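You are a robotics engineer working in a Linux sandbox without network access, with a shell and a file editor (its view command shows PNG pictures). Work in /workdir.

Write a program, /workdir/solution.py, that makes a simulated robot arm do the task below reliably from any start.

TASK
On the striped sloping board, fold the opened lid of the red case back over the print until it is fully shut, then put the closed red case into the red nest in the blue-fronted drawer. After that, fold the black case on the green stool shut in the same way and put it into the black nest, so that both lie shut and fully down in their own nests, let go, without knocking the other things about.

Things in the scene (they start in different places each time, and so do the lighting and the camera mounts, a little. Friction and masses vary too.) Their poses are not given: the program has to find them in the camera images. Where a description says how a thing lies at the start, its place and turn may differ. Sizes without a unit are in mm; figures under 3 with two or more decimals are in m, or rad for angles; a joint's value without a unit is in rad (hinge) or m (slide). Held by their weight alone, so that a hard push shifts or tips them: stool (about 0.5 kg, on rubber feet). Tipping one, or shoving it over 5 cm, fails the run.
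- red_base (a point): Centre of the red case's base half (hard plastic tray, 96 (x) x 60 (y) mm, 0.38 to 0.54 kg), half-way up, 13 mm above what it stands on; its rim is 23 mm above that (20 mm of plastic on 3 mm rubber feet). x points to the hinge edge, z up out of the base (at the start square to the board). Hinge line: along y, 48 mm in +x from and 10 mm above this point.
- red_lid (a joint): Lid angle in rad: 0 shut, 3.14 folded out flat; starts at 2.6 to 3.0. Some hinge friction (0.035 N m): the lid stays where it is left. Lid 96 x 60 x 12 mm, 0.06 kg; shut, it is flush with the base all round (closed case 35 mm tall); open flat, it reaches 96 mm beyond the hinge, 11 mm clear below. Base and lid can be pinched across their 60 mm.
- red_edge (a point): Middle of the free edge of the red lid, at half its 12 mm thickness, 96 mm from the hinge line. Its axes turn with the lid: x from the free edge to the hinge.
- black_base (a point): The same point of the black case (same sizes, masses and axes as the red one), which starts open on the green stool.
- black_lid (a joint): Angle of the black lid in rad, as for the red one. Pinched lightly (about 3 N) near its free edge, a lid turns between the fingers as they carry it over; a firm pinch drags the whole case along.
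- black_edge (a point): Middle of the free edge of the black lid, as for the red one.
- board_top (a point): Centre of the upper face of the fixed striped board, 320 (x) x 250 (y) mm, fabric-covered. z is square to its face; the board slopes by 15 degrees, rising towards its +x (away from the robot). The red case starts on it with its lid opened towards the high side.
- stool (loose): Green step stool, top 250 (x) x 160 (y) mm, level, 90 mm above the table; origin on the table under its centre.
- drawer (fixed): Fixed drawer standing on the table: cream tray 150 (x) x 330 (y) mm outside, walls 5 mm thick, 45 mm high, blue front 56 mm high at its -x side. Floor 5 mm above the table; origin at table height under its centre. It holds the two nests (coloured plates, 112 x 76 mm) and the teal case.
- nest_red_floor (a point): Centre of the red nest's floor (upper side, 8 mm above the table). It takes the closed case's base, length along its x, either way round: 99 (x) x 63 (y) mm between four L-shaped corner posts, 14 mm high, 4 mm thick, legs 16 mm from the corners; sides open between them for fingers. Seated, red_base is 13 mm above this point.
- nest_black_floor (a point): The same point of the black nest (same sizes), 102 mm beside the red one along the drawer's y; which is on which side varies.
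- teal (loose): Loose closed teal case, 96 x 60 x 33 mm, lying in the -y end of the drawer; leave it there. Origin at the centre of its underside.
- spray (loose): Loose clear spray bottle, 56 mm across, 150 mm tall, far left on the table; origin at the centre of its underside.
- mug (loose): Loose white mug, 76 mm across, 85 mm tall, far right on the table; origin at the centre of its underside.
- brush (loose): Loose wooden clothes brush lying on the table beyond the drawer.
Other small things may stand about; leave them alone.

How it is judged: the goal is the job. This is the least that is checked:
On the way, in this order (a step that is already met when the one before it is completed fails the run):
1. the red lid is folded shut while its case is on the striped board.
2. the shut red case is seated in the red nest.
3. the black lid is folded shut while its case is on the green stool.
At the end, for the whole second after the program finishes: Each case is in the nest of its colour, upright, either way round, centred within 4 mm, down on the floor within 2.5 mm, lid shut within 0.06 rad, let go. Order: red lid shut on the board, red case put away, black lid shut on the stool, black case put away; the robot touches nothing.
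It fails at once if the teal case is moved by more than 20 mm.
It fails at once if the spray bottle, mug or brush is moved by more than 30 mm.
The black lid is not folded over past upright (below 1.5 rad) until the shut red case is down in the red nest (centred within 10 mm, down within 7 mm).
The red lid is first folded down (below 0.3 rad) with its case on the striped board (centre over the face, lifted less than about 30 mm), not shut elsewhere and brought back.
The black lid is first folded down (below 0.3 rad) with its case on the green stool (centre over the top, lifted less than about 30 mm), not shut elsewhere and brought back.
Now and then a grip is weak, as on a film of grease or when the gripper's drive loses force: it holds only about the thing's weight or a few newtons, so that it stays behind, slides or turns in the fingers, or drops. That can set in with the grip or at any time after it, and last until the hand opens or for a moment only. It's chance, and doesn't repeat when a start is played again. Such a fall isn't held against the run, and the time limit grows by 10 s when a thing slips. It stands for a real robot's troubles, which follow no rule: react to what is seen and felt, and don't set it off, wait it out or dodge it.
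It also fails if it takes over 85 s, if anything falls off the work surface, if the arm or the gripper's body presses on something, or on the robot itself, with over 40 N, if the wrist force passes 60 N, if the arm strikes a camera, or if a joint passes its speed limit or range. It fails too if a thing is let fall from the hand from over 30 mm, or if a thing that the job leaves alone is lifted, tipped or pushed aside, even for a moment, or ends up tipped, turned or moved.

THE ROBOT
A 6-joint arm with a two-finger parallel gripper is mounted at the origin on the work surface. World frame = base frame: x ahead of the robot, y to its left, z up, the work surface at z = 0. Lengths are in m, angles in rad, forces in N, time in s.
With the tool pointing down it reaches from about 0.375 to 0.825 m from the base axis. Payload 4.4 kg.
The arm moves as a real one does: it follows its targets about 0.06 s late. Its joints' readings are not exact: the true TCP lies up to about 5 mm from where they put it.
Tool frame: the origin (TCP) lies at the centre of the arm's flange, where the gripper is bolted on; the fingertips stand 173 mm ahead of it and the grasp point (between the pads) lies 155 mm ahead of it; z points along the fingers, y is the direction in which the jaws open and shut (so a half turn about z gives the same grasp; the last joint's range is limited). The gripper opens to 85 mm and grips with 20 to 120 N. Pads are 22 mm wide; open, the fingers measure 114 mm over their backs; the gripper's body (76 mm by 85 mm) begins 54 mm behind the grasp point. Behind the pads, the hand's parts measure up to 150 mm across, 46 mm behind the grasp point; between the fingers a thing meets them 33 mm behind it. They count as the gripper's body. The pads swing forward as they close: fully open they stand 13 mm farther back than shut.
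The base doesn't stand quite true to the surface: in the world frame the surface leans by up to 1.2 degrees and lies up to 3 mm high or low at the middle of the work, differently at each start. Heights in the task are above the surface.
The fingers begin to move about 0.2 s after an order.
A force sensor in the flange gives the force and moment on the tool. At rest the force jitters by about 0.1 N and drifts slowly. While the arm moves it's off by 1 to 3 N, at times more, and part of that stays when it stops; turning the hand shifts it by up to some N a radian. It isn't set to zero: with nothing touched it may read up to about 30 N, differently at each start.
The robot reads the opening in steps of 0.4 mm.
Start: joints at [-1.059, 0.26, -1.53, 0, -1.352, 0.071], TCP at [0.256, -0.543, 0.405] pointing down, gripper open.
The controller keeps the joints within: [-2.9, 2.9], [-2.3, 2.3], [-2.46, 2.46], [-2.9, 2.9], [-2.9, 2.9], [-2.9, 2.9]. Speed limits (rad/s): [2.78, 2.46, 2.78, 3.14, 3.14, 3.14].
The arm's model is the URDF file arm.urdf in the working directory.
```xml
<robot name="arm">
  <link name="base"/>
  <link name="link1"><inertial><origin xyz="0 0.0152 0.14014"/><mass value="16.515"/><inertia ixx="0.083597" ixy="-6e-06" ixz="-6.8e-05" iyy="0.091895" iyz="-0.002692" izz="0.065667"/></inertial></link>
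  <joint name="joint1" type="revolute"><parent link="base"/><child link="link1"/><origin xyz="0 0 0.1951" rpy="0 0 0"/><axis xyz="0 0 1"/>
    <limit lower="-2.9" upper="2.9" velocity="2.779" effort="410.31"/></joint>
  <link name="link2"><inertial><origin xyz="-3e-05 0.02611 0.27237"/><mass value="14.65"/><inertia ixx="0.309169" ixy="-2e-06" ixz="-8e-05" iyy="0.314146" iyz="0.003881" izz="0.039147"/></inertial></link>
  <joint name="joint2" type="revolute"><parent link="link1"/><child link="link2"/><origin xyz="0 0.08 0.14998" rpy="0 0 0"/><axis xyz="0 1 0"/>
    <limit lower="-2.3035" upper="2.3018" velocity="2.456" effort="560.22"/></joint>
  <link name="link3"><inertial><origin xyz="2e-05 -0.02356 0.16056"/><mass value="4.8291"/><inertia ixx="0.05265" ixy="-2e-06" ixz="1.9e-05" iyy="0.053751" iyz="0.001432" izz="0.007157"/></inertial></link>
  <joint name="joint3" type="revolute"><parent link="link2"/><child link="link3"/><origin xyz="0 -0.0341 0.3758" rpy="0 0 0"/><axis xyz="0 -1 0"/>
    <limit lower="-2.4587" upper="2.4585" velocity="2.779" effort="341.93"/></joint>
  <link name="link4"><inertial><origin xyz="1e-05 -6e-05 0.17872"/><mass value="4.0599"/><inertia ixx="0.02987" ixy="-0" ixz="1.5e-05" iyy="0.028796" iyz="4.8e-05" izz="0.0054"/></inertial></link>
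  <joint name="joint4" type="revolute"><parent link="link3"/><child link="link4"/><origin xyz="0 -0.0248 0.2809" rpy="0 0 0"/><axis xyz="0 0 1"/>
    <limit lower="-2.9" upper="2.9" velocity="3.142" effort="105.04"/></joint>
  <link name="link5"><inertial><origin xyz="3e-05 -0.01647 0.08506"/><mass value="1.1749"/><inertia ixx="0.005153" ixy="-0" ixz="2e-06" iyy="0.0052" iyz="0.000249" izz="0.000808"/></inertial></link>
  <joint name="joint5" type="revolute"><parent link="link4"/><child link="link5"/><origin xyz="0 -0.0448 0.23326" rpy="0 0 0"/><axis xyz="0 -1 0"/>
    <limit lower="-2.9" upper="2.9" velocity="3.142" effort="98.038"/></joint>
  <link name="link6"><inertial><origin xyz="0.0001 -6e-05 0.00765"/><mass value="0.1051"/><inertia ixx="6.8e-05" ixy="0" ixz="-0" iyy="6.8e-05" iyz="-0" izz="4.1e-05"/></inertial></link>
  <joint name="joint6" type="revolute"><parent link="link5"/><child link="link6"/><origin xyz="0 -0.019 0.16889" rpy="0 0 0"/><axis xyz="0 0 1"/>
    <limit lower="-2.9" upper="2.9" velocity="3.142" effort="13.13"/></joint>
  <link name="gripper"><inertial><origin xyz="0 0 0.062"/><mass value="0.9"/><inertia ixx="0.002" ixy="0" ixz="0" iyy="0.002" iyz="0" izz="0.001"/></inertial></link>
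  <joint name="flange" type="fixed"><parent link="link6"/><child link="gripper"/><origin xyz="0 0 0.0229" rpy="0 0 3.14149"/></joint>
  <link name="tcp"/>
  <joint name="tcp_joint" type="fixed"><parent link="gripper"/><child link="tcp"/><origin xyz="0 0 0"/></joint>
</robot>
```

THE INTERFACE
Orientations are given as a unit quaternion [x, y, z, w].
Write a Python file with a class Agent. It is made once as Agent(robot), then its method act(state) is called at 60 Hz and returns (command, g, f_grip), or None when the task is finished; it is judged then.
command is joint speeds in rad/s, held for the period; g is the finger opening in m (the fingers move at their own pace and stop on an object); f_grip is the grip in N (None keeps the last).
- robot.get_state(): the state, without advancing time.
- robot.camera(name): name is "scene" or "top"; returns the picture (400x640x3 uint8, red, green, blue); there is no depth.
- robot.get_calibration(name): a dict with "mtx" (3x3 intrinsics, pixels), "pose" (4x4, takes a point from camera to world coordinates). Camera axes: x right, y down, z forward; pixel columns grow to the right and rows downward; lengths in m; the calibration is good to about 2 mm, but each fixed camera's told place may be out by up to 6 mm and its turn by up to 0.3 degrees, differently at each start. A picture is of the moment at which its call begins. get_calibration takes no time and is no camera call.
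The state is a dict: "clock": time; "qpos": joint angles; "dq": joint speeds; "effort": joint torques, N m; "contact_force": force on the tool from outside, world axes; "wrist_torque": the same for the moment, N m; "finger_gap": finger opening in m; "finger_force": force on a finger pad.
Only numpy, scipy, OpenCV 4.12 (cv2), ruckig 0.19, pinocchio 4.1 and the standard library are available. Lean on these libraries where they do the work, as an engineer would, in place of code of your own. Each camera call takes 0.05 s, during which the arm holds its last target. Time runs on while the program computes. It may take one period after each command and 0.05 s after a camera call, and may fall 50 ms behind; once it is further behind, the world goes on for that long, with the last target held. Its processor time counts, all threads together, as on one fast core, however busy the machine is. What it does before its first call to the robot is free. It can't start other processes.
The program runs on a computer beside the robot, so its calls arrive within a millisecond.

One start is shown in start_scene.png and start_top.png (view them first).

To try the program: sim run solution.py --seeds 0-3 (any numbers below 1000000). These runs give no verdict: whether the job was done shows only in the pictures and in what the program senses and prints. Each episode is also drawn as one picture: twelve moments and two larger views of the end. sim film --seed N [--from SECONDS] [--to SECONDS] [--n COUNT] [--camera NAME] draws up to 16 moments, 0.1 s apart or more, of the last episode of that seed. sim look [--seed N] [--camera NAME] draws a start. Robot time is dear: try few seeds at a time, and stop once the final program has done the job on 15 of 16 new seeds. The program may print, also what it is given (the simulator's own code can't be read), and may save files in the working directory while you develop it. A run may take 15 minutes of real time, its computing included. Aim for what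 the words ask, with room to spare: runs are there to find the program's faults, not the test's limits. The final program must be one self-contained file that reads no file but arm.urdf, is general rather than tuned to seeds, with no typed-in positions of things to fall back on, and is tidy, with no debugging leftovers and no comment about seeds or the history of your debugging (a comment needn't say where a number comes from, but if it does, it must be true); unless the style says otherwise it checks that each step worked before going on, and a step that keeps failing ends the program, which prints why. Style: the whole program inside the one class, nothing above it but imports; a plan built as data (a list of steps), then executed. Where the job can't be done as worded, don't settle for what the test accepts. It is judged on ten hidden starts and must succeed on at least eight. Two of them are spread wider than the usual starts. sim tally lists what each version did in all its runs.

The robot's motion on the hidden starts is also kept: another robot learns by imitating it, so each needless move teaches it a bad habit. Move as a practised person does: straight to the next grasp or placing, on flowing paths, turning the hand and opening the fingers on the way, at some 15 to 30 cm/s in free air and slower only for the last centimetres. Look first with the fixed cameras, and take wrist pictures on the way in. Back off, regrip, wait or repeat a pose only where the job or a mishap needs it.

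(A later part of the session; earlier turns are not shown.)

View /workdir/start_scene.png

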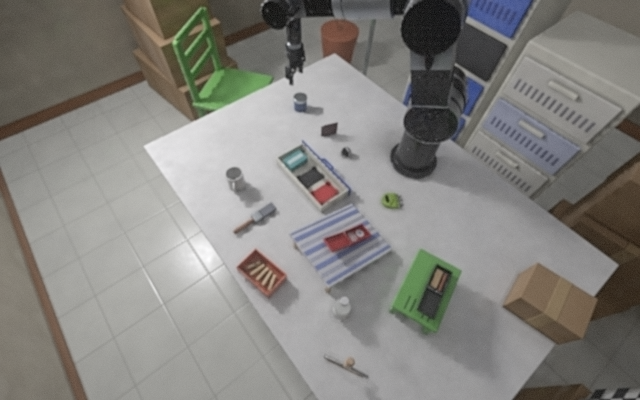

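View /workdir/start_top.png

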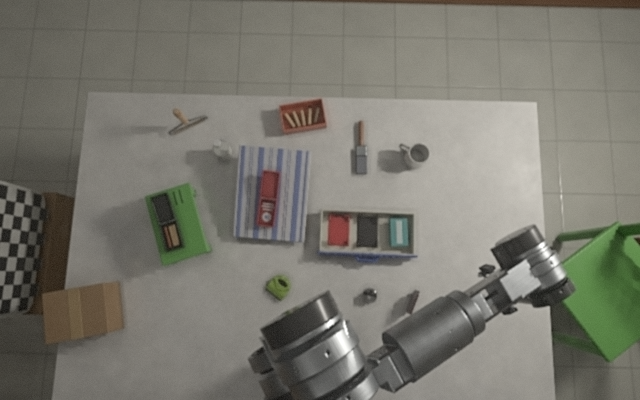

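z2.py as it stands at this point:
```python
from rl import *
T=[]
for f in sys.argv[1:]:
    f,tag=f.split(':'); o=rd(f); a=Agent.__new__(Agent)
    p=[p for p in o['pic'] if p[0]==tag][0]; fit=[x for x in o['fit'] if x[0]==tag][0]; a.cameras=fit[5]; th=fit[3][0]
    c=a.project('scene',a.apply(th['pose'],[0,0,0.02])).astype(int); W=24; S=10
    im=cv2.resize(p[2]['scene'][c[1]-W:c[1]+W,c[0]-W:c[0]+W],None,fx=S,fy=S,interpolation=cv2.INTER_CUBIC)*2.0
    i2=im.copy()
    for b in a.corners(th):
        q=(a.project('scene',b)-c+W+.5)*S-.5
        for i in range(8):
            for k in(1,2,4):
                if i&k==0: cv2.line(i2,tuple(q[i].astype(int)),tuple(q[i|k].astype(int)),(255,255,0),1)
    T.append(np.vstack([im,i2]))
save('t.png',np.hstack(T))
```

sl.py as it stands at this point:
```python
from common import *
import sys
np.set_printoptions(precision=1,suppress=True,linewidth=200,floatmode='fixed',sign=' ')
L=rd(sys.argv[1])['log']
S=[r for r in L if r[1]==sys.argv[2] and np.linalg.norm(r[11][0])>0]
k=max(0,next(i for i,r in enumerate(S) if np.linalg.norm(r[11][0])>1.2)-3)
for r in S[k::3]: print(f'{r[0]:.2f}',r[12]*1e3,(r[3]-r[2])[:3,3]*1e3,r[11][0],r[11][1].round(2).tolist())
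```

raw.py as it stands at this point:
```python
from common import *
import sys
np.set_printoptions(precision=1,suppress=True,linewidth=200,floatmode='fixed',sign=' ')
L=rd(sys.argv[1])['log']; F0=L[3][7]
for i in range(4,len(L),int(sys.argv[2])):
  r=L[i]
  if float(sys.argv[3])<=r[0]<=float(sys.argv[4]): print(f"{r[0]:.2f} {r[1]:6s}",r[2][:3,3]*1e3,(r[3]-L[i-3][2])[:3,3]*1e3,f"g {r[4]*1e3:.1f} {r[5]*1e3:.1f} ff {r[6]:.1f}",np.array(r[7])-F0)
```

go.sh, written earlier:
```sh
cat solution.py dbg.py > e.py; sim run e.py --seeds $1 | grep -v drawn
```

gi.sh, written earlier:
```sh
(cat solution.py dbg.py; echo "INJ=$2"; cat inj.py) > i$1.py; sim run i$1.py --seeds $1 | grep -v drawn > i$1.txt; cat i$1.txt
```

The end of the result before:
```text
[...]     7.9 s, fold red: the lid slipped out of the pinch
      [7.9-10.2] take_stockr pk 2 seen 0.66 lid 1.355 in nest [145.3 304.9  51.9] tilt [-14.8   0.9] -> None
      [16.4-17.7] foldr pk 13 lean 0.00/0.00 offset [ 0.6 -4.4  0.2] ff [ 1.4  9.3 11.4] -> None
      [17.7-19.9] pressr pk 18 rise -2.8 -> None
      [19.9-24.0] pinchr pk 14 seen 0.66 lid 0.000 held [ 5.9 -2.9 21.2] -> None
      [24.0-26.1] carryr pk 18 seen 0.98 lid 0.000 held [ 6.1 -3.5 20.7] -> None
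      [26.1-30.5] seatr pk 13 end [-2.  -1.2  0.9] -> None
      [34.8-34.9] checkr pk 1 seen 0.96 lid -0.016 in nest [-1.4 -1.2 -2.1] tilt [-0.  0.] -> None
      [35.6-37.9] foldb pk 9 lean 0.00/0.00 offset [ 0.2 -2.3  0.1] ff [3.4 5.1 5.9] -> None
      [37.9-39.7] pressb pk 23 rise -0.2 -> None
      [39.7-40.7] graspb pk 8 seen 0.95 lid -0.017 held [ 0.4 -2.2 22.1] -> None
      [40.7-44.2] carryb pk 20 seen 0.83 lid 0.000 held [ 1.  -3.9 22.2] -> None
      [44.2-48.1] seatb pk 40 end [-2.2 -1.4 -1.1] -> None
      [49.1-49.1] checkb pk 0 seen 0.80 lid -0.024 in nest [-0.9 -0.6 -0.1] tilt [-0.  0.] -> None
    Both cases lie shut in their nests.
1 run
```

```bash
cd /workdir && python z2.py 372386:carryb 126141:carryb 126141:checkb 126141:carryr; python sl.py 126141 seatb | awk 'NR%3==0' | tail -24; python raw.py 766763 4 5.2 8;  python sl.py 766763 seatb | awk 'NR%2==0' | tail -14
```

View /workdir/t.png

View /workdir/pics/part_6_302.png

View /workdir/pics/part_7_301.png

```text
33.03 [  3.0   3.0  12.1] [ 0.9  0.3  1.3] [ 0.1 -0.1 -0.3] [-0.03, 0.01, -0.0]
33.18 [  2.1   2.1  10.3] [ 1.0  0.3  1.3] [ 0.2  0.1 -0.5] [-0.01, 0.02, -0.02]
33.33 [ 1.3  1.2  9.2] [ 1.3  0.5  0.7] [ 0.6  5.0  7.0] [0.83, -0.52, 0.28]
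33.48 [ 0.2  0.3  9.4] [ 1.8  0.5  0.5] [ 5.2  7.2  4.3] [1.29, -1.38, 0.12]
33.63 [ 0.3  0.9  8.8] [ 1.3 -0.2  1.1] [ 2.1  8.3  5.6] [1.46, -0.72, -0.21]
33.78 [ 0.3  1.3  8.6] [ 1.4 -0.5  1.1] [-1.8  1.6 11.3] [0.13, -0.07, -0.24]
33.93 [ 0.3  1.3  9.3] [ 1.3 -0.4  0.4] [-0.6 -1.7  8.4] [-0.47, -0.23, -0.22]
34.08 [ 0.6  1.1  8.9] [ 0.6  0.7  1.2] [ 0.2 -3.2  4.4] [-0.74, -0.25, -0.19]
34.23 [ 0.0  0.9  8.2] [ 1.6  0.8  2.2] [-1.0 -0.7  2.3] [-0.19, 0.05, -0.05]
34.38 [-0.8  0.3  7.0] [ 2.4  0.4  3.5] [ 0.3  1.7 -0.0] [0.36, -0.05, -0.01]
34.53 [-1.8  0.6  6.9] [ 3.1  0.3  2.4] [ 3.3 -2.8 10.1] [-0.82, -1.21, -0.3]
34.68 [-2.9  0.8  7.6] [ 3.8 -0.1  1.6] [ 10.5   2.5  11.4] [0.25, -2.42, -0.16]
34.83 [-2.3  1.1  7.6] [ 2.4  0.1  1.5] [ 2.5 -0.8  7.8] [-0.34, -0.85, -0.05]
34.98 [-1.8  1.3  8.2] [ 1.9  0.0  1.1] [ 2.0 -2.0  6.2] [-0.54, -0.7, -0.08]
35.13 [-1.4  0.8  7.9] [ 0.7  0.0  1.6] [ 0.4  4.2 -1.6] [0.84, -0.1, -0.1]
35.28 [-1.2  1.4  7.0] [-0.3 -0.7  2.0] [ 4.5  5.4  0.7] [1.06, -0.89, -0.14]
35.43 [-1.9  1.6  5.2] [-0.3 -0.5  1.7] [-0.3 -0.1 -0.1] [0.05, -0.02, -0.01]
35.58 [-2.4  1.6  3.6] [-0.3 -0.3  0.8] [ 0.1 -0.3  0.2] [0.03, -0.12, -0.02]
35.73 [-2.4  1.6  2.4] [ 0.1 -0.2  0.7] [-0.1 -1.5  0.5] [-0.15, -0.07, -0.06]
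35.88 [-2.4  1.6  1.3] [ 0.0 -0.2  1.0] [-0.8 -0.7 -0.1] [0.0, 0.02, -0.01]
36.03 [-2.4  1.6  0.1] [ 0.5 -0.2  1.2] [-0.4 -0.3  0.2] [-0.01, -0.06, -0.02]
36.18 [-2.4  1.6 -1.1] [ 0.6 -0.2  1.1] [-0.5 -1.0  0.5] [-0.05, -0.05, -0.04]
36.33 [-2.4  1.6 -1.2] [ 0.5 -0.2  0.3] [-3.9 -0.1 20.8] [0.28, 0.31, -0.06]
36.48 [-2.4  1.6 -1.2] [ 0.5 -0.2  0.3] [-0.2 -0.4  5.5] [0.05, -0.1, 0.0]
5.24 pinchr [ 702.8   73.1  136.7] [ 0.1  0.8  0.1] g 59.9 60.4 ff 0.3 [-0.6 -0.6  0.5]
5.31 foldr  [ 702.8   73.1  136.8] [ 0.1  1.5  0.0] g 59.9 60.0 ff 2.3 [ 0.2  0.4  1.1]
5.38 foldr  [ 702.4   73.1  137.4] [ 0.1  1.5 -0.2] g 59.9 60.0 ff 2.3 [ 1.4  0.8  1.4]
5.44 foldr  [ 701.4   73.0  139.3] [-0.0  1.4 -0.9] g 59.9 60.0 ff 2.3 [-0.4  0.5 -0.0]
5.51 foldr  [ 699.5   72.9  142.4] [ 0.2  1.3 -2.1] g 59.9 60.0 ff 2.3 [ 0.6  0.0 -0.8]
5.58 foldr  [ 697.0   72.7  146.3] [ 0.2  1.1 -3.3] g 59.9 60.0 ff 2.2 [ 0.6 -0.0 -0.8]
5.64 foldr  [ 694.0   72.5  150.2] [ 0.2  0.4 -4.1] g 59.9 60.0 ff 2.1 [ 0.5  0.5 -0.5]
5.71 foldr  [ 690.8   72.3  154.0] [-0.1 -0.1 -4.4] g 59.9 60.0 ff 2.3 [ 1.5 -0.6 -1.1]
5.78 foldr  [ 687.5   72.1  157.6] [-0.4 -0.2 -4.3] g 59.9 60.0 ff 2.3 [ 1.0  0.1 -1.3]
5.84 foldr  [ 683.8   71.8  161.1] [-0.4 -0.1 -3.7] g 59.9 60.0 ff 2.3 [ 0.0 -0.6 -1.6]
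5.91 foldr  [ 679.8   71.4  164.6] [-0.3 -0.1 -3.0] g 59.9 60.0 ff 2.3 [-2.0 -0.9 -3.2]
5.97 foldr  [ 675.5   71.1  167.7] [-0.1  0.1 -2.3] g 59.9 60.0 ff 2.3 [-2.1 -0.5 -3.0]
6.04 foldr  [ 671.1   70.7  170.6] [ 0.2  0.2 -1.8] g 59.9 60.0 ff 2.3 [-1.6 -0.0 -3.3]
6.11 foldr  [ 666.4   70.3  173.3] [ 0.6  0.3 -1.6] g 59.9 60.0 ff 2.4 [-0.9  0.5 -2.1]
6.17 foldr  [ 661.7   69.8  175.6] [ 1.1  0.3 -1.5] g 59.9 60.0 ff 2.6 [ 1.3  0.7  1.9]
6.24 foldr  [ 656.8   69.4  177.7] [ 1.4  0.3 -1.3] g 59.9 60.0 ff 2.7 [ 2.9  0.6  2.6]
6.31 foldr  [ 651.8   68.9  179.4] [ 1.7  0.3 -1.0] g 59.9 60.0 ff 2.7 [ 3.4 -0.3  3.6]
6.38 foldr  [ 646.7   68.4  180.8] [ 1.8  0.3 -0.7] g 59.9 60.0 ff 2.8 [ 3.9 -0.0  4.1]
6.44 foldr  [ 641.6   67.8  181.6] [ 1.9  0.3 -0.4] g 59.9 60.0 ff 2.8 [ 2.9 -0.9  3.8]
6.51 foldr  [ 637.0   67.3  180.6] [ 1.9  0.3  0.3] g 59.9 60.0 ff 2.8 [ 2.8 -1.1  4.2]
6.58 foldr  [ 632.6   66.8  179.1] [ 1.9  0.2  0.8] g 59.9 60.0 ff 2.8 [ 2.5 -1.4  4.3]
6.64 foldr  [ 628.2   66.3  178.5] [ 1.7  0.2  1.1] g 59.9 60.0 ff 2.7 [ 3.2 -1.8  5.2]
6.71 foldr  [ 623.6   65.8  178.0] [ 1.6  0.1  0.4] g 59.9 60.0 ff 2.6 [ 2.9 -1.6  5.5]
6.78 foldr  [ 618.9   65.2  177.3] [ 1.8  0.1  0.5] g 59.9 60.0 ff 2.5 [ 2.9 -1.5  5.1]
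6.84 foldr  [ 614.2   64.7  176.2] [ 1.9  0.1  0.7] g 59.9 60.0 ff 2.5 [ 2.7 -2.1  5.8]
6.91 foldr  [ 609.6   64.1  175.0] [ 1.9  0.1  0.9] g 59.9 60.0 ff 2.4 [ 2.6 -2.5  5.7]
6.97 foldr  [ 605.1   63.6  173.5] [ 1.9  0.2  1.1] g 59.9 60.0 ff 2.3 [ 2.5 -2.2  5.0]
7.04 foldr  [ 600.4   63.0  171.5] [ 2.2  0.3  1.4] g 59.9 60.0 ff 2.3 [ 1.6 -2.7  5.1]
7.11 foldr  [ 595.4   62.4  169.1] [ 2.8  0.8  1.9] g 59.9 60.0 ff 2.7 [ 1.8 -3.4  5.9]
7.17 foldr  [ 590.5   61.8  166.3] [ 4.1  1.7  2.9] g 59.9 60.0 ff 3.3 [ 2.0 -3.8  7.7]
7.24 foldr  [ 586.2   61.2  163.4] [ 3.3  1.7  2.2] g 59.9 60.0 ff 2.8 [ 0.5 -4.1  5.1]
7.31 foldr  [ 582.6   60.7  160.7] [ 2.4  1.6  1.5] g 59.9 60.0 ff 2.4 [-0.6 -3.5  4.5]
7.38 foldr  [ 579.5   60.3  158.1] [ 2.4  1.8  1.8] g 59.9 60.0 ff 2.2 [ 0.4 -3.2  4.9]
7.44 foldr  [ 576.6   59.9  155.6] [ 2.6  2.2  2.1] g 59.9 60.0 ff 2.1 [ 0.1 -3.1  4.4]
7.51 foldr  [ 573.6   59.5  153.0] [ 2.8  2.2  2.1] g 59.9 60.0 ff 1.7 [ 0.8 -3.0  3.7]
7.58 foldr  [ 570.7   59.1  150.3] [ 2.6  2.1  1.7] g 59.8 60.0 ff 0.0 [ 0.9  0.3  0.4]
7.64 foldr  [ 567.8   58.7  147.6] [ 2.3  2.1  1.3] g 59.8 60.0 ff 0.0 [ 0.5 -0.2  0.8]
7.71 foldr  [ 565.1   58.3  144.8] [ 2.1  2.0  1.1] g 59.8 60.0 ff 0.0 [ 0.6 -0.7  0.3]
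7.78 foldr  [ 562.5   57.9  141.8] [ 2.1  2.1  1.1] g 59.8 60.0 ff 0.0 [ 0.4 -0.6  0.1]
7.84 foldr  [ 560.1   57.6  138.6] [ 2.1  2.1  1.2] g 59.7 60.0 ff 0.0 [ 0.6 -0.3  0.6]
7.91 take_stockr [ 558.9   57.4  137.0] [ 2.1  2.1  1.3] g 59.7 60.0 ff 0.0 [ 0.5 -0.3  0.5]
7.97 take_stockr [ 558.9   57.4  137.8] [ 3.0  2.3 -0.2] g 59.7 59.6 ff 0.0 [ 0.7  0.1  0.2]
46.71 [-1.1 -1.7  8.0] [ 0.9  0.3  2.3] [ 0.3 -0.3  0.3] [-0.0, -0.02, -0.01]
46.81 [-1.7 -2.1  6.8] [ 1.6 -0.7  2.6] [ 0.4  9.7  0.9] [1.88, -0.07, -0.35]
46.91 [-2.3 -1.7  5.6] [ 1.3 -0.9  1.9] [ 2.5  7.0  3.3] [1.33, -0.34, -0.2]
47.01 [-2.9 -1.4  4.4] [ 0.7 -1.1  1.0] [ 0.8  1.5  0.6] [0.37, -0.12, -0.07]
47.11 [-2.8 -1.4  3.5] [ 0.4 -1.1  0.7] [ 4.7  0.1  2.5] [0.15, -0.75, -0.14]
47.21 [-2.5 -1.4  2.7] [ 0.1 -0.7  0.8] [ 1.7 -0.4  0.9] [0.05, -0.31, -0.03]
47.31 [-2.5 -1.4  1.9] [ 0.6 -0.6  1.4] [-0.0 -0.2 -0.1] [0.1, -0.03, -0.02]
47.41 [-2.5 -1.4  1.1] [ 1.0 -0.9  2.2] [ 0.0 -0.1 -0.1] [0.14, -0.01, -0.04]
47.51 [-2.5 -1.4  0.4] [ 1.1 -0.9  2.5] [ 0.4  1.2  1.4] [0.35, -0.03, -0.09]
47.61 [-2.5 -1.4 -0.4] [ 0.4 -0.5  1.6] [-0.1 -0.3 -0.0] [0.08, -0.04, -0.02]
47.71 [-2.2 -1.4 -1.1] [-0.2 -0.2  0.8] [ 2.7 -0.3  4.0] [0.11, -0.51, -0.11]
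47.81 [-2.2 -1.4 -1.1] [-0.1 -0.3  0.1] [-6.9  6.0 31.7] [1.07, 1.1, -0.11]
47.91 [-2.2 -1.4 -1.1] [-0.2 -0.3  0.2] [-3.8  3.4 20.0] [0.53, 0.58, -0.1]
48.01 [-2.2 -1.4 -1.1] [-0.2 -0.3  0.1] [ 0.2 -0.4  5.6] [0.08, -0.03, -0.02]
```

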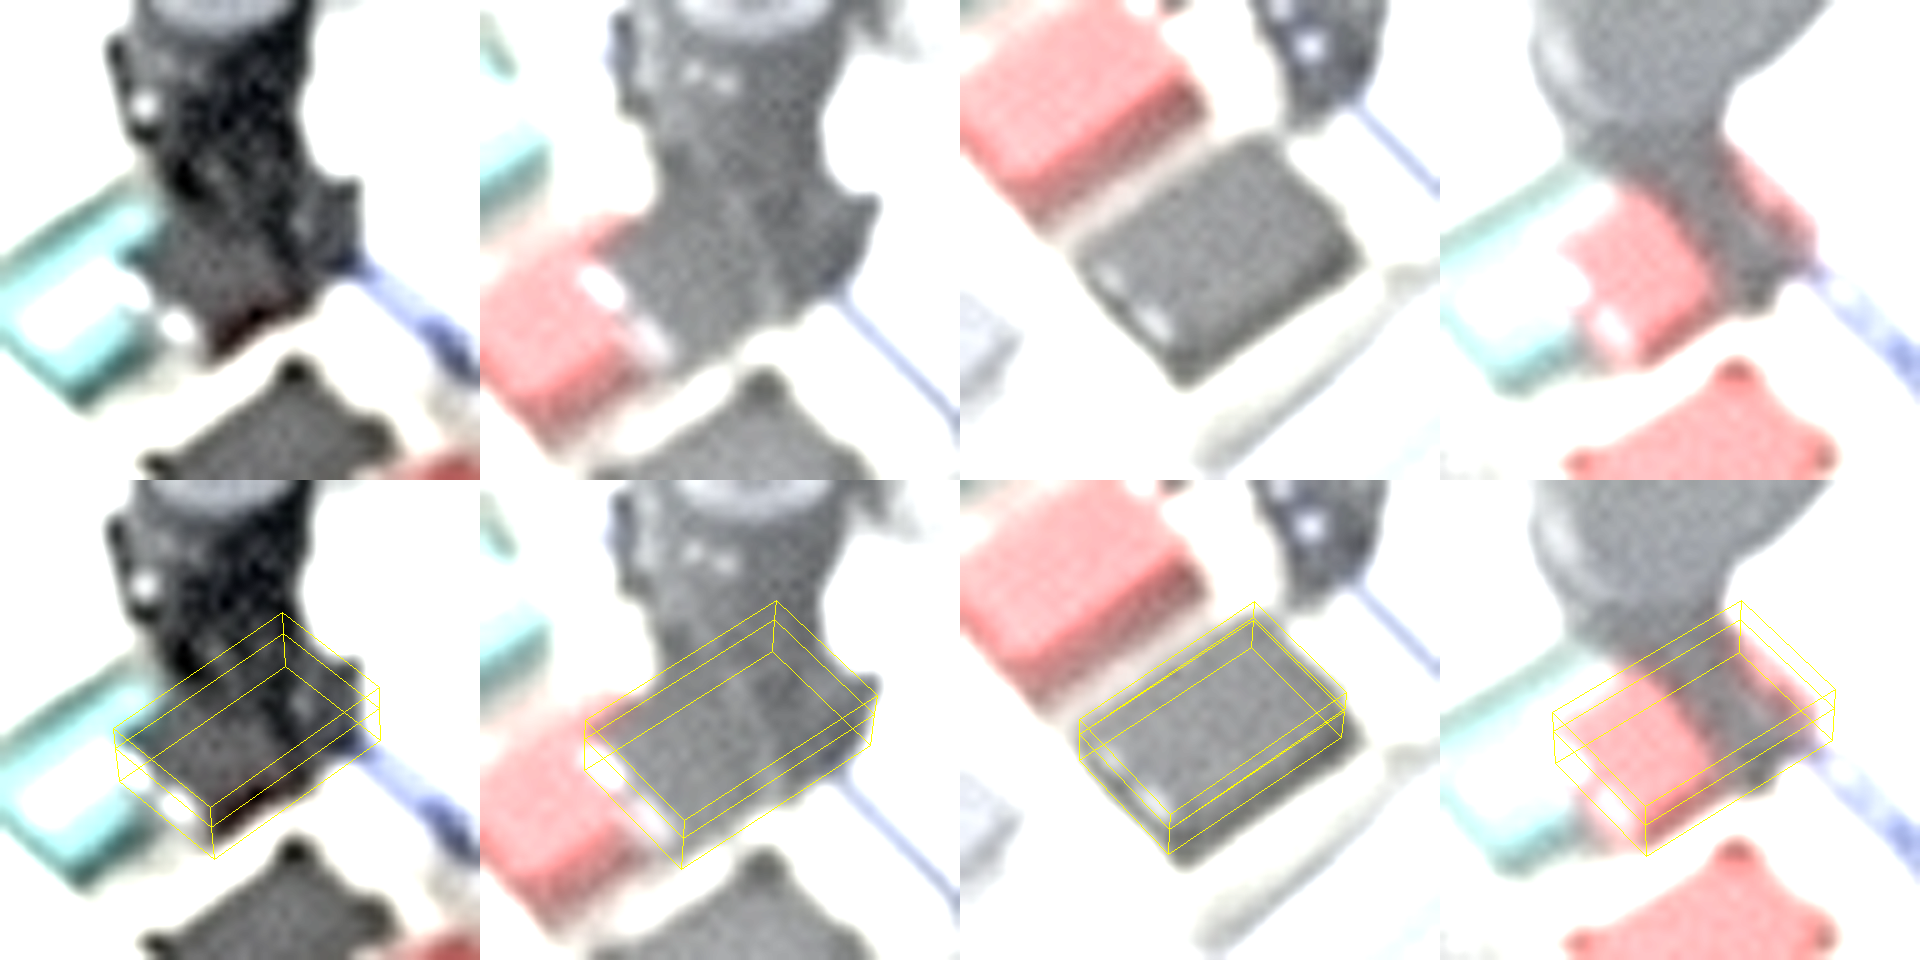

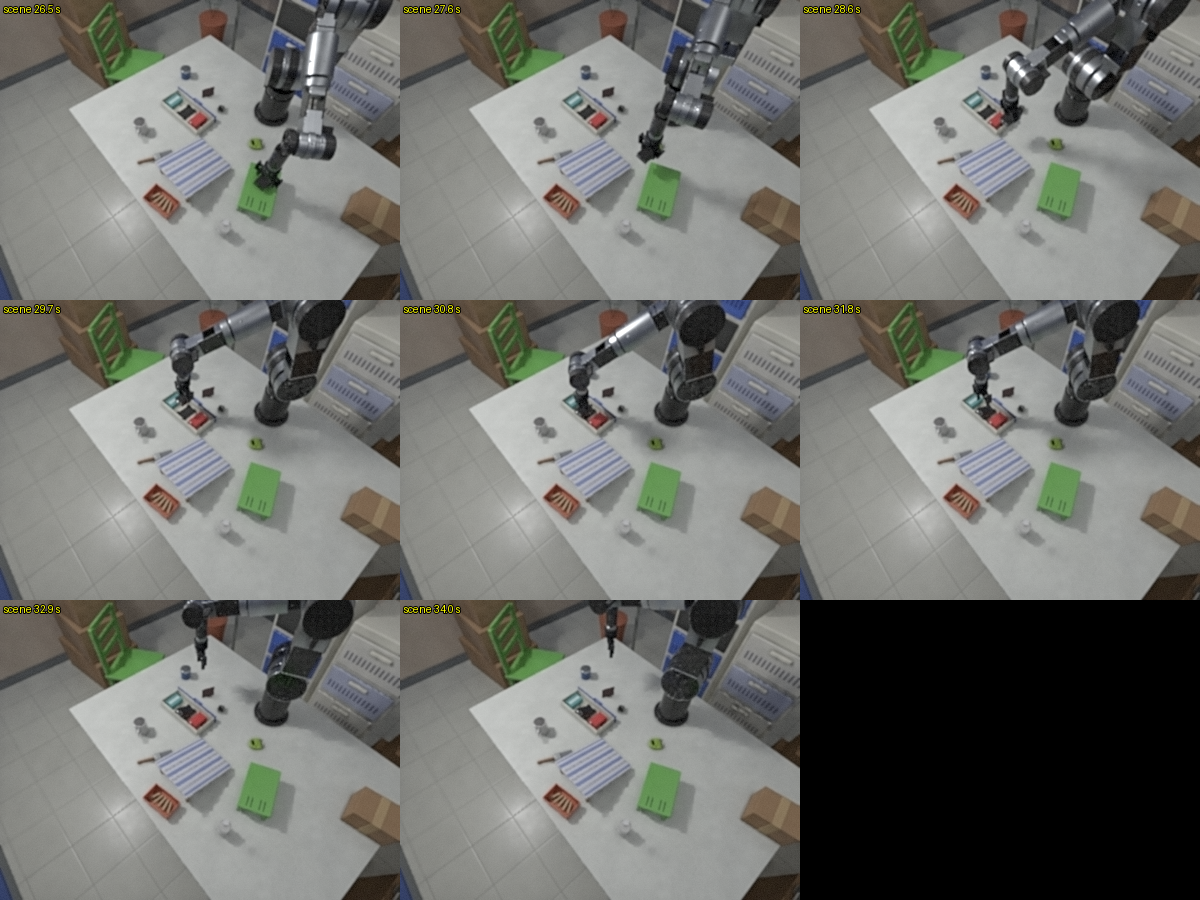

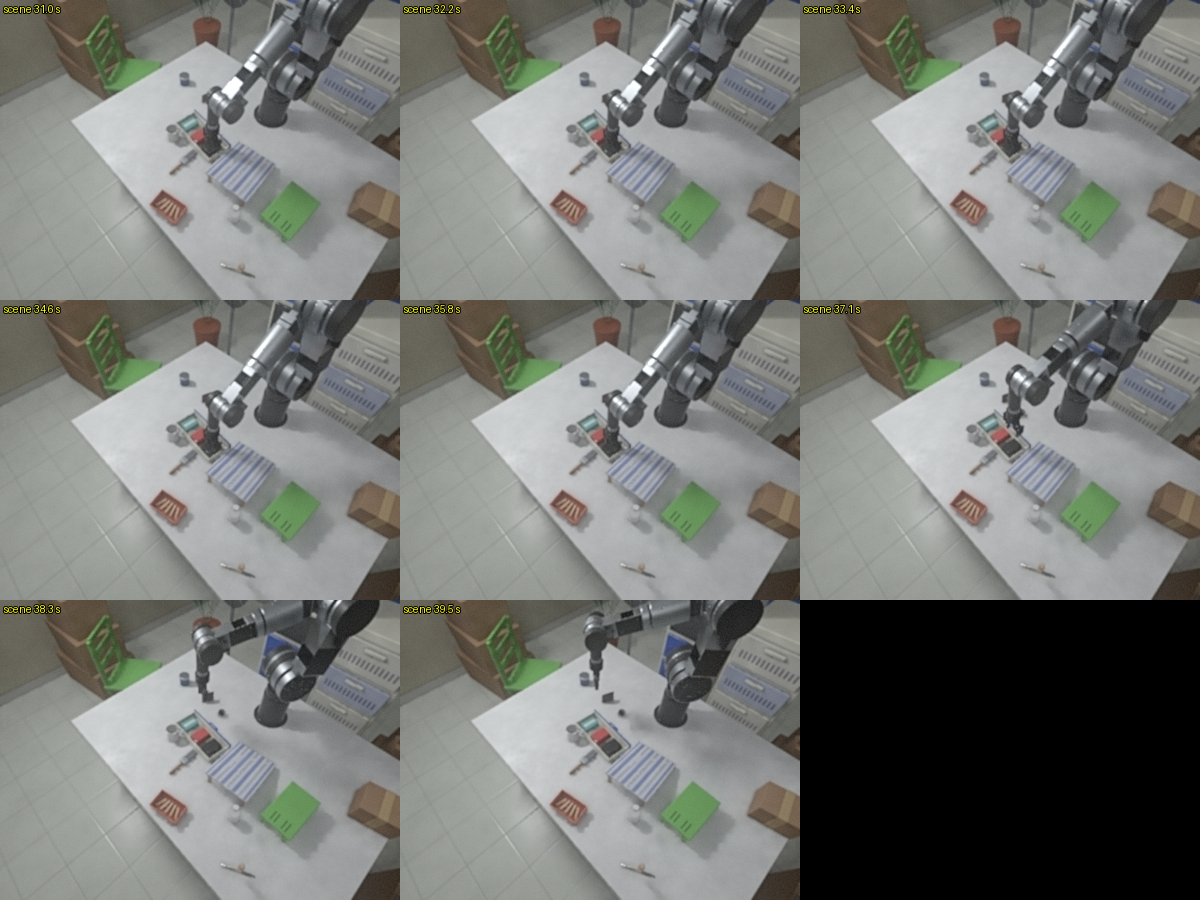

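```bash
cd /workdir && wc solution.py && cat -n solution.py | sed -n 1,420p
```

```bash
cd /workdir && cat -n solution.py | sed -n 420,900p
```

```bash
cd /workdir && cat go.sh dbg.py gi.sh ed.py; cat z2.py ds.py ex.py ex2.py; ls
```

```text
 1041  7175 59738 solution.py
     1	import itertools
     2	from collections import deque
     3	
     4	import cv2
     5	import numpy as np
     6	import pinocchio as pin
     7	from scipy.interpolate import BSpline
     8	from scipy.optimize import differential_evolution, least_squares
     9	
    10	
    11	class Agent:
    12	    """Folds two hinged cases shut and seats each in the nest of its colour.
    13	
    14	    Box models are fitted to both cameras' pictures. A lid is carried over in a light pinch and pressed home
    15	    with the fingertips. A held case is measured against its nest in the scene camera, then slid into the nest's
    16	    corner by feel.
    17	
    18	    Frames: a case's origin is under the centre of its base, x towards the hinge, z up. The hand frame is the tool
    19	    frame moved to the grasp point. Steps are generators that yield one command per period and return None on
    20	    success, or else what went wrong. After a mishap a case is "astray": its place is less sure, so it is handled
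    21	    more warily.
    22	    """
    23	
    24	    PLAN = [("reach", "red"), ("pinch", "red"), ("fold", "red"), ("press", "red"),
    25	            ("grasp", "red"), ("carry", "red"), ("seat", "red"),
    26	            ("reach", "black"), ("check", "red"), ("pinch", "black"), ("fold", "black"), ("press", "black"),
    27	            ("grasp", "black"), ("carry", "black"), ("seat", "black"),
    28	            ("withdraw", "black"), ("check", "black")]
    29	    MISHAPS_PER_CASE = 4
    30	
    31	    # The things.
    32	    LENGTH, WIDTH, FEET, RIM, LID = 0.096, 0.060, 0.003, 0.023, 0.012
    33	    SLOPE = np.radians(15)
    34	    STOOL_TOP = 0.090
    35	    NEST_FLOOR, NEST_PITCH, POST = 0.008, 0.102, 0.014
    36	
    37	    # Handling.
    38	    GRASP_POINT, TIPS = 0.155, 0.018
    39	    WIDE, ROOMY, AJAR, PINCH, NARROW = 0.085, 0.077, 0.069, 0.0599, 0.044
    40	    LIGHT, FIRM = 20.0, 70.0
    41	    FINGER_DELAY = 0.2
    42	    SWING, UPRIGHT = 1.1, 1.65  # on a slope the hand turns with the lid, by at most SWING, until this angle
    43	    RELEASE = 0.28  # the lid angle at which the pinch ends
    44	    GRIP_HEIGHT = 0.022
    45	    CRUISE, FEELING = 0.28, 0.02
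    46	    BACK_OFF = 0.003
    47	    SWEEP = 0.014  # how far past the nest's centre to feel for its posts
    48	
    49	    # The joint servos: the error in rad that each load causes, their damping in s and integral rate in 1/s.
    50	    DT = 1 / 60
    51	    INERTIA = np.array([3.7, 7.5, 4.1, 0.6, 0.5, 0.3]) * 1e-3
    52	    DRAG = np.array([4.4, 6.0, 8.6, 2.1, 1.6, 0.6]) * 1e-3
    53	    FRICTION = np.array([3.2, 3.9, 4.8, 3.7, 4.1, 1.6]) * 1e-3
    54	    DAMPING = np.array([0.08, 0.078, 0.054, 0.022, 0.02, 0.02])
    55	    INTEGRAL = 4.1
    56	
    57	    # Plan views of the work surface.
    58	    CAMERAS = ("top", "scene")
    59	    CELL = 0.003
    60	    MAP_X, MAP_Y = np.arange(0.1, 1.0, CELL), np.arange(-0.75, 0.85, CELL)
    61	    IN_REACH = np.hypot(*np.meshgrid(MAP_Y, MAP_X)) < 0.9
    62	
    63	    UP = np.array([0.0, 0.0, 1.0])
    64	    CORNERS = np.array(list(itertools.product((False, True), repeat=3)))
    65	    HALF_TURN = np.diag([-1.0, -1.0, 1.0, 1.0])
    66	    DOWNWARD = np.diag([1.0, -1.0, -1.0, 1.0])
    67	
    68	    def __init__(self, robot):
    69	        cv2.setNumThreads(1)
    70	        self.robot = robot
    71	        self.model = pin.buildModelFromUrdf("arm.urdf")
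    72	        self.data = self.model.createData()
    73	        self.tcp = self.model.getFrameId("tcp")
    74	        self.q_max, self.dq_max = self.model.upperPositionLimit - 0.03, 0.7 * self.model.velocityLimit
    75	        calibrations = {name: robot.get_calibration(name) for name in self.CAMERAS}
    76	        self.cameras = {name: (np.array(c["mtx"]), np.array(c["pose"])) for name, c in calibrations.items()}
    77	        self.table = self.pose((0.55, 0, 0))
    78	        self.state = robot.get_state()
    79	        self.q = np.array(self.state["qpos"])
    80	        self.hand = self.hand_at(self.q)
    81	        self.dq, self.sliding, self.lead, self.integral = np.zeros((4, 6))
    82	        self.opening, self.grip = self.WIDE, self.LIGHT
    83	        self.wrenches, self.zero = deque(maxlen=6), None
    84	        self.unladen = 0.0  # the upward force last read with the fingers open
    85	        self.knock = None  # the moment at the last touch from above
    86	        self.offset = np.zeros(3)  # from where the cameras put a point to where the arm finds it
    87	        self.cases, self.starts, self.drawer, self.nest_y, self.background = {}, {}, None, {}, {}
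    88	        self.stroke = None  # the hand's rotation, lean and swing for the coming fold
    89	        self.held = None  # the gripped case's pose in the hand frame
    90	        self.program = self.execute()
    91	
    92	    def act(self, state):
    93	        self.state = state
    94	        self.wrenches.append(np.r_[state["contact_force"], state["wrist_torque"]])
    95	        if state["finger_gap"] > self.AJAR:
    96	            self.unladen = np.mean(self.wrenches, 0)[2]
    97	        return next(self.program, None)
    98	
    99	    # ------------------------------------------------------------------ the plan
   100	
   101	    def execute(self):
   102	        trouble = self.survey()
   103	        index, mishaps = 0, {"red": 0, "black": 0}
   104	        while index < len(self.PLAN) and not trouble:
   105	            step, colour = self.PLAN[index]
   106	            mishap = yield from getattr(self, step)(colour)
   107	            index += 1
   108	            if not mishap:
   109	                continue
   110	            print(f"{self.state['clock']:.1f} s, {step} {colour}: {mishap}")
   111	            mishaps[colour] += 1
   112	            yield from self.take_stock(colour)
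   113	            case = self.cases[colour]
   114	            if case["home"]:
   115	                index = len(self.PLAN) if colour == "black" else self.PLAN.index(("reach", "black"))
   116	            elif mishaps[colour] > self.MISHAPS_PER_CASE:
   117	                trouble = f"the {colour} case keeps failing, lastly in '{step}': {mishap}"
   118	            elif case["seen"] < 0.35 or case["pose"][2, 2] < 0.7:
   119	                trouble = f"the {colour} case is not to be seen lying upright"
   120	            else:
   121	                index = self.PLAN.index(("reach" if case["lid"] > 0.5 else "press", colour))
   122	        print(f"Stopped: {trouble}." if trouble else "Both cases lie shut in their nests.")
   123	
   124	    def reach(self, colour):
   125	        """Bring the open fingers astride the lid, near its free edge."""
   126	        case = self.cases[colour]
   127	        jaws = self.jaws_across(case)
   128	        lean, swing = self.choose_swing(case, jaws)
   129	        self.stroke = jaws, lean, swing
   130	        start = self.fold_course(case, lean, swing, np.array([case["lid"]]))[0]
   131	        ending = (0.035, self.FEELING) if case["astray"] else (0.02, 0.06)
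   132	        return (yield from self.straddle(self.hand_on(jaws, start), ending))
   133	
   134	    def choose_swing(self, case, jaws):
   135	        """(lean, swing) for a fold: on a slope, the widest swing that keeps elbow and wrist clear of their limits."""
   136	        upright = self.solve(self.placed(jaws, case["pose"][:3, 3] + 0.05 * self.UP), 30, self.q)
   137	
   138	        def comfortable(lean, swing):
   139	            course = self.fold_course(case, lean, swing, np.array([case["lid"], self.UPRIGHT - 0.1, 1.25]))
   140	            q = np.array([self.solve(self.hand_on(jaws, row), 7, upright) for row in course])
   141	            return -2.35 < q[:, 2].min() and q[:, 2].max() < -0.55 and abs(q[:, 4]).min() > 0.4
   142	
   143	        widest = min(case["lid"] - self.UPRIGHT, self.SWING) if case["pose"][2, 0] > 0.1 else 0.0
   144	        for swing in np.arange(widest, 0, -0.1):
   145	            for lean in swing * np.array(sorted(np.linspace(0.2, 0.8, 13), key=lambda share: abs(share - 0.55))):
   146	                if comfortable(lean, swing):
   147	                    return lean, swing
   148	        return 0.0, 0.0
   149	
   150	    def pinch(self, colour):
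   151	        """Close lightly on the case; when one pad meets it first, move over so that it is not pushed aside."""
   152	        start, side = self.hand, self.cases[colour]["pose"][:3, 1]
   153	        shift, touch, closing = np.zeros(3), None, 0.018 if self.cases[colour]["astray"] else 0.06
   154	        for period in range(round(0.025 / closing / self.DT) + 50):
   155	            if period == 8:
   156	                self.tare()
   157	            gap, force = self.state["finger_gap"], self.state["finger_force"]
   158	            if (gap < self.WIDTH + 0.001 and force > 1.2) or (gap < self.WIDTH + 0.003 and force > 10):
   159	                self.offset = self.offset + shift
   160	                return None
   161	            if np.linalg.norm(self.felt()[0]) > 22:
   162	                self.opening = gap
   163	                yield from self.brake()
   164	                return "a closing finger met something fixed"
   165	            push = np.cross(self.felt()[1], start[:3, 2]) @ side / self.GRASP_POINT
   166	            if touch is None and force > 0.1 and abs(push) > 0.25 and gap > self.WIDTH + 0.001:
   167	                touch = np.sign(push) * (gap - self.WIDTH) / 2 * side
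   168	            if touch is not None:
   169	                shift = shift + self.capped(touch - shift, (closing / 2 + 0.005) * self.DT)
   170	            self.opening = max(self.opening - closing * self.DT, self.PINCH)
   171	            yield from self.tick(self.pose(shift) @ start)
   172	        return "nothing between the fingers"
   173	
   174	    def fold(self, colour):
   175	        """Carry the lid over, letting it turn between the pads, and let go before the fingertips reach the base.
   176	
   177	        The fingers act as a stiff spring, so a pinch far lighter than the least grip is set by their opening.
   178	        """
   179	        case, (jaws, lean, swing) = self.cases[colour], self.stroke
   180	        normal = case["pose"][:3, 2]
   181	        angles = np.linspace(case["lid"], self.RELEASE, 240)
   182	        course = self.fold_course(case, lean, swing, angles)
   183	        speeds = np.interp(angles, (0.5, 1.6, 1.9), (0.12, 0.1, 0.11 + 0.09 * (swing > 0)))
   184	        indices = self.schedule(course * np.repeat((1, 0.2), 3), speeds, accel=0.4)
   185	        slack, relief = 0, 0.0
   186	        for period, (angle, *row) in enumerate(self.interpolate(np.c_[angles, course], indices)):
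   187	            pinch, pressure = self.state["finger_force"], self.felt()[0] @ normal
   188	            if period >= len(indices) - self.FINGER_DELAY / self.DT:
   189	                self.opening = self.AJAR
   190	            elif pinch < (2 if swing else 3):
   191	                self.opening = max(self.opening - 0.0004 * self.DT, self.PINCH - 0.0003)
   192	            slack = slack + 1 if pinch < 0.3 else 0
   193	            if slack > 20:
   194	                return "the lid slipped out of the pinch"
   195	            if pressure > 22:
   196	                yield from self.brake()
   197	                return "the lid would not go down"
   198	            bear_down = swing > 0 and 1.1 < angle < 1.95 and pressure < 3 and relief > -0.008
   199	            relief += self.DT * (0.04 * np.clip((pressure - 8) / 4, 0, 1) - 0.025 * bear_down)
   200	            yield from self.tick(self.pose(relief * min(angle, 1) * normal) @ self.hand_on(jaws, np.array(row)))
   201	        case["lid"] = self.RELEASE
   202	        return None
   203	
   204	    def fold_course(self, case, lean, swing, angles):
   205	        """Rows of the hand's (place, turn from upright) that take the lid through the given angles.
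   206	
   207	        On a slope the case slides more easily than its lid turns in the pinch. So the hand turns with the rising
   208	        lid, from lean through swing, and from the top on it bears down towards the hinge. A hand that stays upright
   209	        pinches nearer the free edge, or the rising lid may creep off the pads.
   210	        """
   211	        radius = np.interp(angles, (1.1, 1.9), (0.081, 0.087 if swing else 0.091))
   212	        cos, sin = np.cos(angles), np.sin(angles)
   213	        local = np.c_[self.LENGTH / 2 - radius * cos + self.LID / 2 * sin, 0 * angles,
   214	                      self.RIM + radius * sin + self.LID / 2 * cos]
   215	        near = np.add.outer(angles, np.linspace(-0.15, 0.15, 61))
   216	        stages = (0.3, self.UPRIGHT - 0.35, self.UPRIGHT, self.UPRIGHT + swing + 0.15)
   217	        leans = np.interp(near, stages, (0, lean - swing, lean - swing, lean + 0.15 * (swing > 0))).mean(1)
   218	        return np.c_[self.apply(case["pose"], local) + self.offset, np.outer(leans, case["pose"][:3, 1])]
   219	
   220	    def press(self, colour):
   221	        """Narrow the fingers above the lid and push it home with their tips, which also tells the case's height."""
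   222	        case = self.cases[colour]
   223	        jaws, doubt = self.jaws_across(case), 0.02 if case["astray"] else 0.013
   224	        up = -jaws[:, 2]
   225	        touch = self.apply(case["pose"], (-0.008, 0, self.RIM + self.LID)) + self.offset
   226	        touch += (self.TIPS + 0.006 * abs(case["pose"][:3, 0] @ up)) * up
   227	        via = None
   228	        if np.linalg.norm(self.hand[:3, 3] - touch) < 0.06:  # fresh from the fold
   229	            yield from self.follow(self.path(self.placed(jaws, touch + 0.036 * up)), then_open=self.NARROW)
   230	            via = []
   231	        goal, stretch = self.placed(jaws, touch - doubt * up), 2 * doubt
   232	        if not (yield from self.come_down(goal, self.NARROW, (stretch, self.FEELING), (stretch + 0.004, 4), via)):
   233	            return "the fingertips did not meet the lid"
   234	        if self.state["finger_gap"] > self.WIDTH - 0.005:
   235	            return "the lid got caught between the fingers"
   236	        higher = up @ (self.hand[:3, 3] - touch) - self.BACK_OFF
   237	        case.update(lid=0.0, pose=self.pose(higher * up) @ case["pose"])
   238	        return None
   239	
   240	    def grasp(self, colour):
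   241	        """See that the case is shut and whether it has slid, while the fingers open; then grip it across its middle."""
   242	        case = self.cases[colour]
   243	        self.opening = self.spread_at(self.hand) if case["astray"] else self.ROOMY
   244	        yield from self.wait(0.07)
   245	        if not case["astray"]:
   246	            slid = [case["pose"] @ self.pose((x, 0, 0)) for x in np.arange(-0.04, 0.005, 0.004)]
   247	            self.measure(colour, self.pictures(), slid, (0.004, 0.003, 0, 0, 0, 0, 0.07), (2, 1.5))
   248	            if case["lid"] > 0.15 or case["seen"] < 0.45:
   249	                return "the case does not look shut"
   250	        for _ in range(60):
   251	            if self.state["finger_gap"] > self.opening - 0.02:
   252	                break
   253	            yield from self.tick()
   254	
   255	        jaws, start = self.jaws_across(case), self.hand[:3, 3]
   256	        middle = self.apply(case["pose"], (0, 0, self.GRIP_HEIGHT)) + self.offset
   257	        along, _, down = (middle - start) @ jaws
   258	        via = [start + along * jaws[:, 0]]
   259	        goal = self.placed(jaws, via[0] + down * jaws[:, 2])
   260	        if case["astray"]:
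   261	            mishap = (yield from self.straddle(goal, (0.04, self.FEELING), via)) or (yield from self.pinch(colour))
   262	            if mishap:
   263	                return mishap
   264	            self.opening = self.NARROW
   265	        else:
   266	            self.zero = None
   267	            yield from self.follow(self.path(goal, via, speed=0.15), then_open=self.NARROW)
   268	        for _ in range(30):
   269	            if self.state["finger_force"] > 0.8 * self.LIGHT:
   270	                break
   271	            yield from self.tick()
   272	        else:
   273	            return "the grip did not build up"
   274	        if abs(self.state["finger_gap"] - self.WIDTH) > 0.004:
   275	            return "the fingers did not close on the case's sides"
   276	        self.held = np.linalg.inv(self.hand) @ case["pose"]
   277	        return None
   278	
   279	    def carry(self, colour):
   280	        """Bring the case above its nest, to where the scene camera sees the two apart, and measure it there."""
   281	        case, nest, ray = self.cases[colour], self.nest(colour), self.line_of_sight(colour)
   282	        height = np.clip(0.074 / ray[1], 0.11, 0.14)
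   283	        above = nest @ self.pose((0, min(height * ray[1] - 0.074, 0), height))
   284	        goal = self.easiest([above @ turn @ np.linalg.inv(self.held) for turn in (np.eye(4), self.HALF_TURN)])
   285	        start, end = self.hand[:3, 3], goal[:3, 3]
   286	        top = max(start[2] + 0.085, end[2] + 0.01)
   287	        via = [np.r_[start[:2], top], np.r_[(start[:2] + 2 * end[:2]) / 3, top]]
   288	        if np.linalg.norm((end - start)[:2]) < 0.05:
   289	            via = [np.r_[start[:2], (start[2] + end[2]) / 2]]
   290	
   291	        def slipping():
   292	            weight = self.unladen - np.mean(self.wrenches, 0)[2]
   293	            return self.empty_handed() or (0.016 < self.hand[2, 3] - start[2] < 0.035 and weight < 3.1)
   294	
   295	        self.zero, hands = None, self.path(goal, via, start_speed=0.1, turning=(0.15, 0.95))
   296	        yield from self.follow(hands[:11])
   297	        self.grip = self.FIRM  # not before lift-off, as tightening drives the pads downwards
   298	        kept = yield from self.follow(hands[11:], slipping)
   299	        case["pose"] = self.hand @ self.held
   300	        if not kept:
   301	            return "the case is slipping from the hand"
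   302	        yield from self.wait(0.08)
   303	        return None if self.look_in_hand(colour) else "the case has shifted in the hand"
   304	
   305	    def look_in_hand(self, colour):
   306	        """Measure how the held case lies: as expected or, if that fits clearly better, slid along, sunk or turned."""
   307	        case, hand, images = self.cases[colour], self.hand_at(self.state["qpos"]), self.pictures()
   308	        expected, spread = hand @ self.held, (0.004, 0.004, 0.001, 0, 0.02, 0, 0)
   309	
   310	        def rather(guesses, spread):
   311	            before = dict(case)
   312	            self.measure(colour, images, guesses, spread, (2.5, 1.5))
   313	            if case["seen"] < before["seen"] + 0.08:
   314	                case.update(before)
   315	
   316	        self.measure(colour, images, [expected], spread, (2.5, 1.5))
   317	        if case["seen"] < (0.75 if colour == "red" else 0.55):  # other edges easily pass for a black case's end
   318	            rather([expected @ self.pose((x, 0, 0)) for x in np.arange(-0.016, 0.017, 0.004)], spread)
   319	        if case["seen"] < 0.5 or case["astray"]:
   320	            pads = self.pose((0, 0, self.GRIP_HEIGHT))
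   321	            rather([case["pose"] @ pads @ self.pose((0, 0, -sunk), (0, pitch, 0)) @ np.linalg.inv(pads)
   322	                    for sunk in (0, 0.005, 0.01, 0.015) for pitch in np.arange(-0.45, 0.46, 0.15)],
   323	                   (0.004, 0.002, 0.004, 0, 0.08, 0, 0))
   324	        if case["seen"] < 0.45:
   325	            case["pose"] = expected
   326	            return False
   327	        self.held = np.linalg.inv(hand) @ case["pose"]
   328	        return True
   329	
   330	    def seat(self, colour):
   331	        """Ease the case into its nest and let go; if it will not go in, lift it a little and try once more."""
   332	        self.tare()
   333	        down, reached = yield from self.ease_in(colour, np.full(2, 0.0025), 0.22)
   334	        if not down and reached is not None:
   335	            down, _ = yield from self.ease_in(colour, np.where(reached < -self.SWEEP, 0.008, reached + 0.003), 0.03)
   336	        self.cases[colour].update(pose=self.hand @ self.held, felt_down=down)
   337	        if self.empty_handed():
   338	            return "the case slipped out of the hand"
   339	        yield from self.tick(self.pose(0.0005 * self.UP) @ self.hand)
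   340	        yield from self.let_go()
   341	        return None if down else "the case was not felt to reach the nest's floor"
   342	
   343	    def ease_in(self, colour, margins, speed):
   344	        """Lower the case, far corner first, and slide it to the nest's far posts, which guide it down.
   345	
   346	        It comes in along the scene camera's line of sight, so that an error in its height does no harm, and meets
   347	        the posts the given margins short of centred. Returns (is it down?, the margins that it got to).
   348	        """
   349	        nest, ray = self.nest(colour), self.line_of_sight(colour)
   350	        axes, sign = nest[:3, :3], np.sign(ray[:2])
   351	        way_round = np.eye(4) if (self.hand @ self.held)[:3, 0] @ axes[:, 0] > 0 else self.HALF_TURN
   352	        to_hand = way_round @ np.linalg.inv(self.held)
   353	        deep = 0.004  # below this height the case is between the posts
   354	
   355	        def hand_for(place):
   356	            tilt = np.clip((place[2] - 0.003) / 0.005, 0, 1) * np.array([0.05 * sign[1], -0.03 * sign[0], 0])
   357	            return nest @ self.pose(place, tilt) @ to_hand
   358	
   359	        def upset():
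   360	            return self.empty_handed() or np.linalg.norm(self.felt()[0]) > 12
   361	
   362	        place = np.r_[margins * sign, self.POST - self.FEET] + (0.016 if self.cases[colour]["astray"] else 0.01) * ray
   363	        goal = hand_for(place)
   364	        if goal[2, 3] > self.hand[2, 3]:
   365	            yield from self.follow(self.path(self.pose(0.008 * self.UP) @ self.hand, speed=speed))
   366	        if not (yield from self.follow(self.path(goal, speed=speed, ending=(0.02, min(speed, 0.07))), upset)):
   367	            return False, None
   368	        since_wall, since_floor, stalled = np.full(2, np.inf), np.inf, 0.0
   369	        for period in range(420):
   370	            if period == 7 and np.linalg.norm(self.felt()[0]) < 3:
   371	                self.tare()
   372	            force = axes.T @ self.felt()[0]
   373	            sideways, bearing = sign * force[:2], force[2] - 0.6 * abs(force[:2]).sum()
   374	            friction = 0.7 * max(force[2], 0) + 0.3 * abs(sideways[::-1])
   375	            since_wall = np.where(sideways - friction > 2, 0, since_wall + self.DT)
   376	            since_floor = 0 if bearing > 3 else since_floor + self.DT
   377	            at_wall, spent = since_wall < 0.6, sign * place[:2] < -self.SWEEP
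   378	            stalled += self.DT * (since_floor < 0.2 and at_wall.all() and place[2] < 2 * deep)
   379	            if since_floor == 0 and (place[2] < deep or stalled > 1):
   380	                return True, sign * place[:2]
   381	            missed = since_floor == 0 and (at_wall | spent).all() and spent.any()
   382	            if missed or place[2] < -0.009 or np.linalg.norm(force) > 35:
   383	                break
   384	            inward = np.maximum(abs(ray[:2]), 0.6 * (since_floor < 0.3)) * (place[2] > deep) * ~spent
   385	            inward = np.where(at_wall, -0.3 * (sideways > 1.5), inward) + 0.3 * (sideways < -3)
   386	            lower = np.clip((3 - bearing) / 3, -0.4, 0.3 if since_floor < 0.2 else 1 if place[2] > deep else 0.65)
   387	            place = place - 0.012 * self.DT * np.r_[sign * inward, lower]
   388	            yield from self.tick(hand_for(place))
   389	        return False, sign * place[:2]
   390	
   391	    def withdraw(self, _colour):
   392	        yield from self.follow(self.path(self.pose(0.13 * self.UP) @ self.hand, start_speed=0.12))
   393	
   394	    def check(self, colour):
   395	        """See that the case lies shut in its nest."""
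   396	        case = self.cases[colour]
   397	        if not case["home"]:
   398	            yield from self.tick()
   399	            self.look_in_nest(colour, self.pictures())
   400	            case["home"] = self.seated(colour)
   401	        return None if case["home"] else "the case does not look seated"
   402	
   403	    def look_in_nest(self, colour, images, shift=(0, 0, 0), yaw_spread=0.01):
   404	        """Measure the case as lying in its nest, or at some shift from there."""
   405	        case, nest = self.cases[colour], self.nest(colour)
   406	        way_round = np.eye(4) if case["pose"][:3, 0] @ nest[:3, 0] > 0 else self.HALF_TURN
   407	        spread = (0.004, 0.004, 0.004, 0, 0, yaw_spread, 0.05)
   408	        self.measure(colour, images, [nest @ self.pose(shift) @ way_round], spread, (3, 2, 1.5), creases=True)
   409	
   410	        # An empty nest has edges in much the same places, but no dark side below a lighter top.
   411	        x, d = np.meshgrid(np.linspace(-0.038, 0.038, 9), (-0.004, 0, 0.004))
   412	        near = np.sign(self.line_of_sight(colour)[1]) * way_round[1, 1] * self.WIDTH / 2
   413	        faces = np.stack([x, 0 * x + near, d + 0.021], -1), np.stack([x, 3 * d, 0 * x + self.RIM + self.LID], -1)
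   414	        pixels = [self.project("scene", self.apply(case["pose"], face)) for face in faces]
   415	        side, top = (np.median(self.sample(images["scene"], p).sum(2) / self.sample(self.background["scene"], p).sum(2))
   416	                     for p in pixels)
   417	        if side > 0.94 * top:
   418	            case["seen"] = 0.0
   419	
   420	    def seated(self, colour):
```

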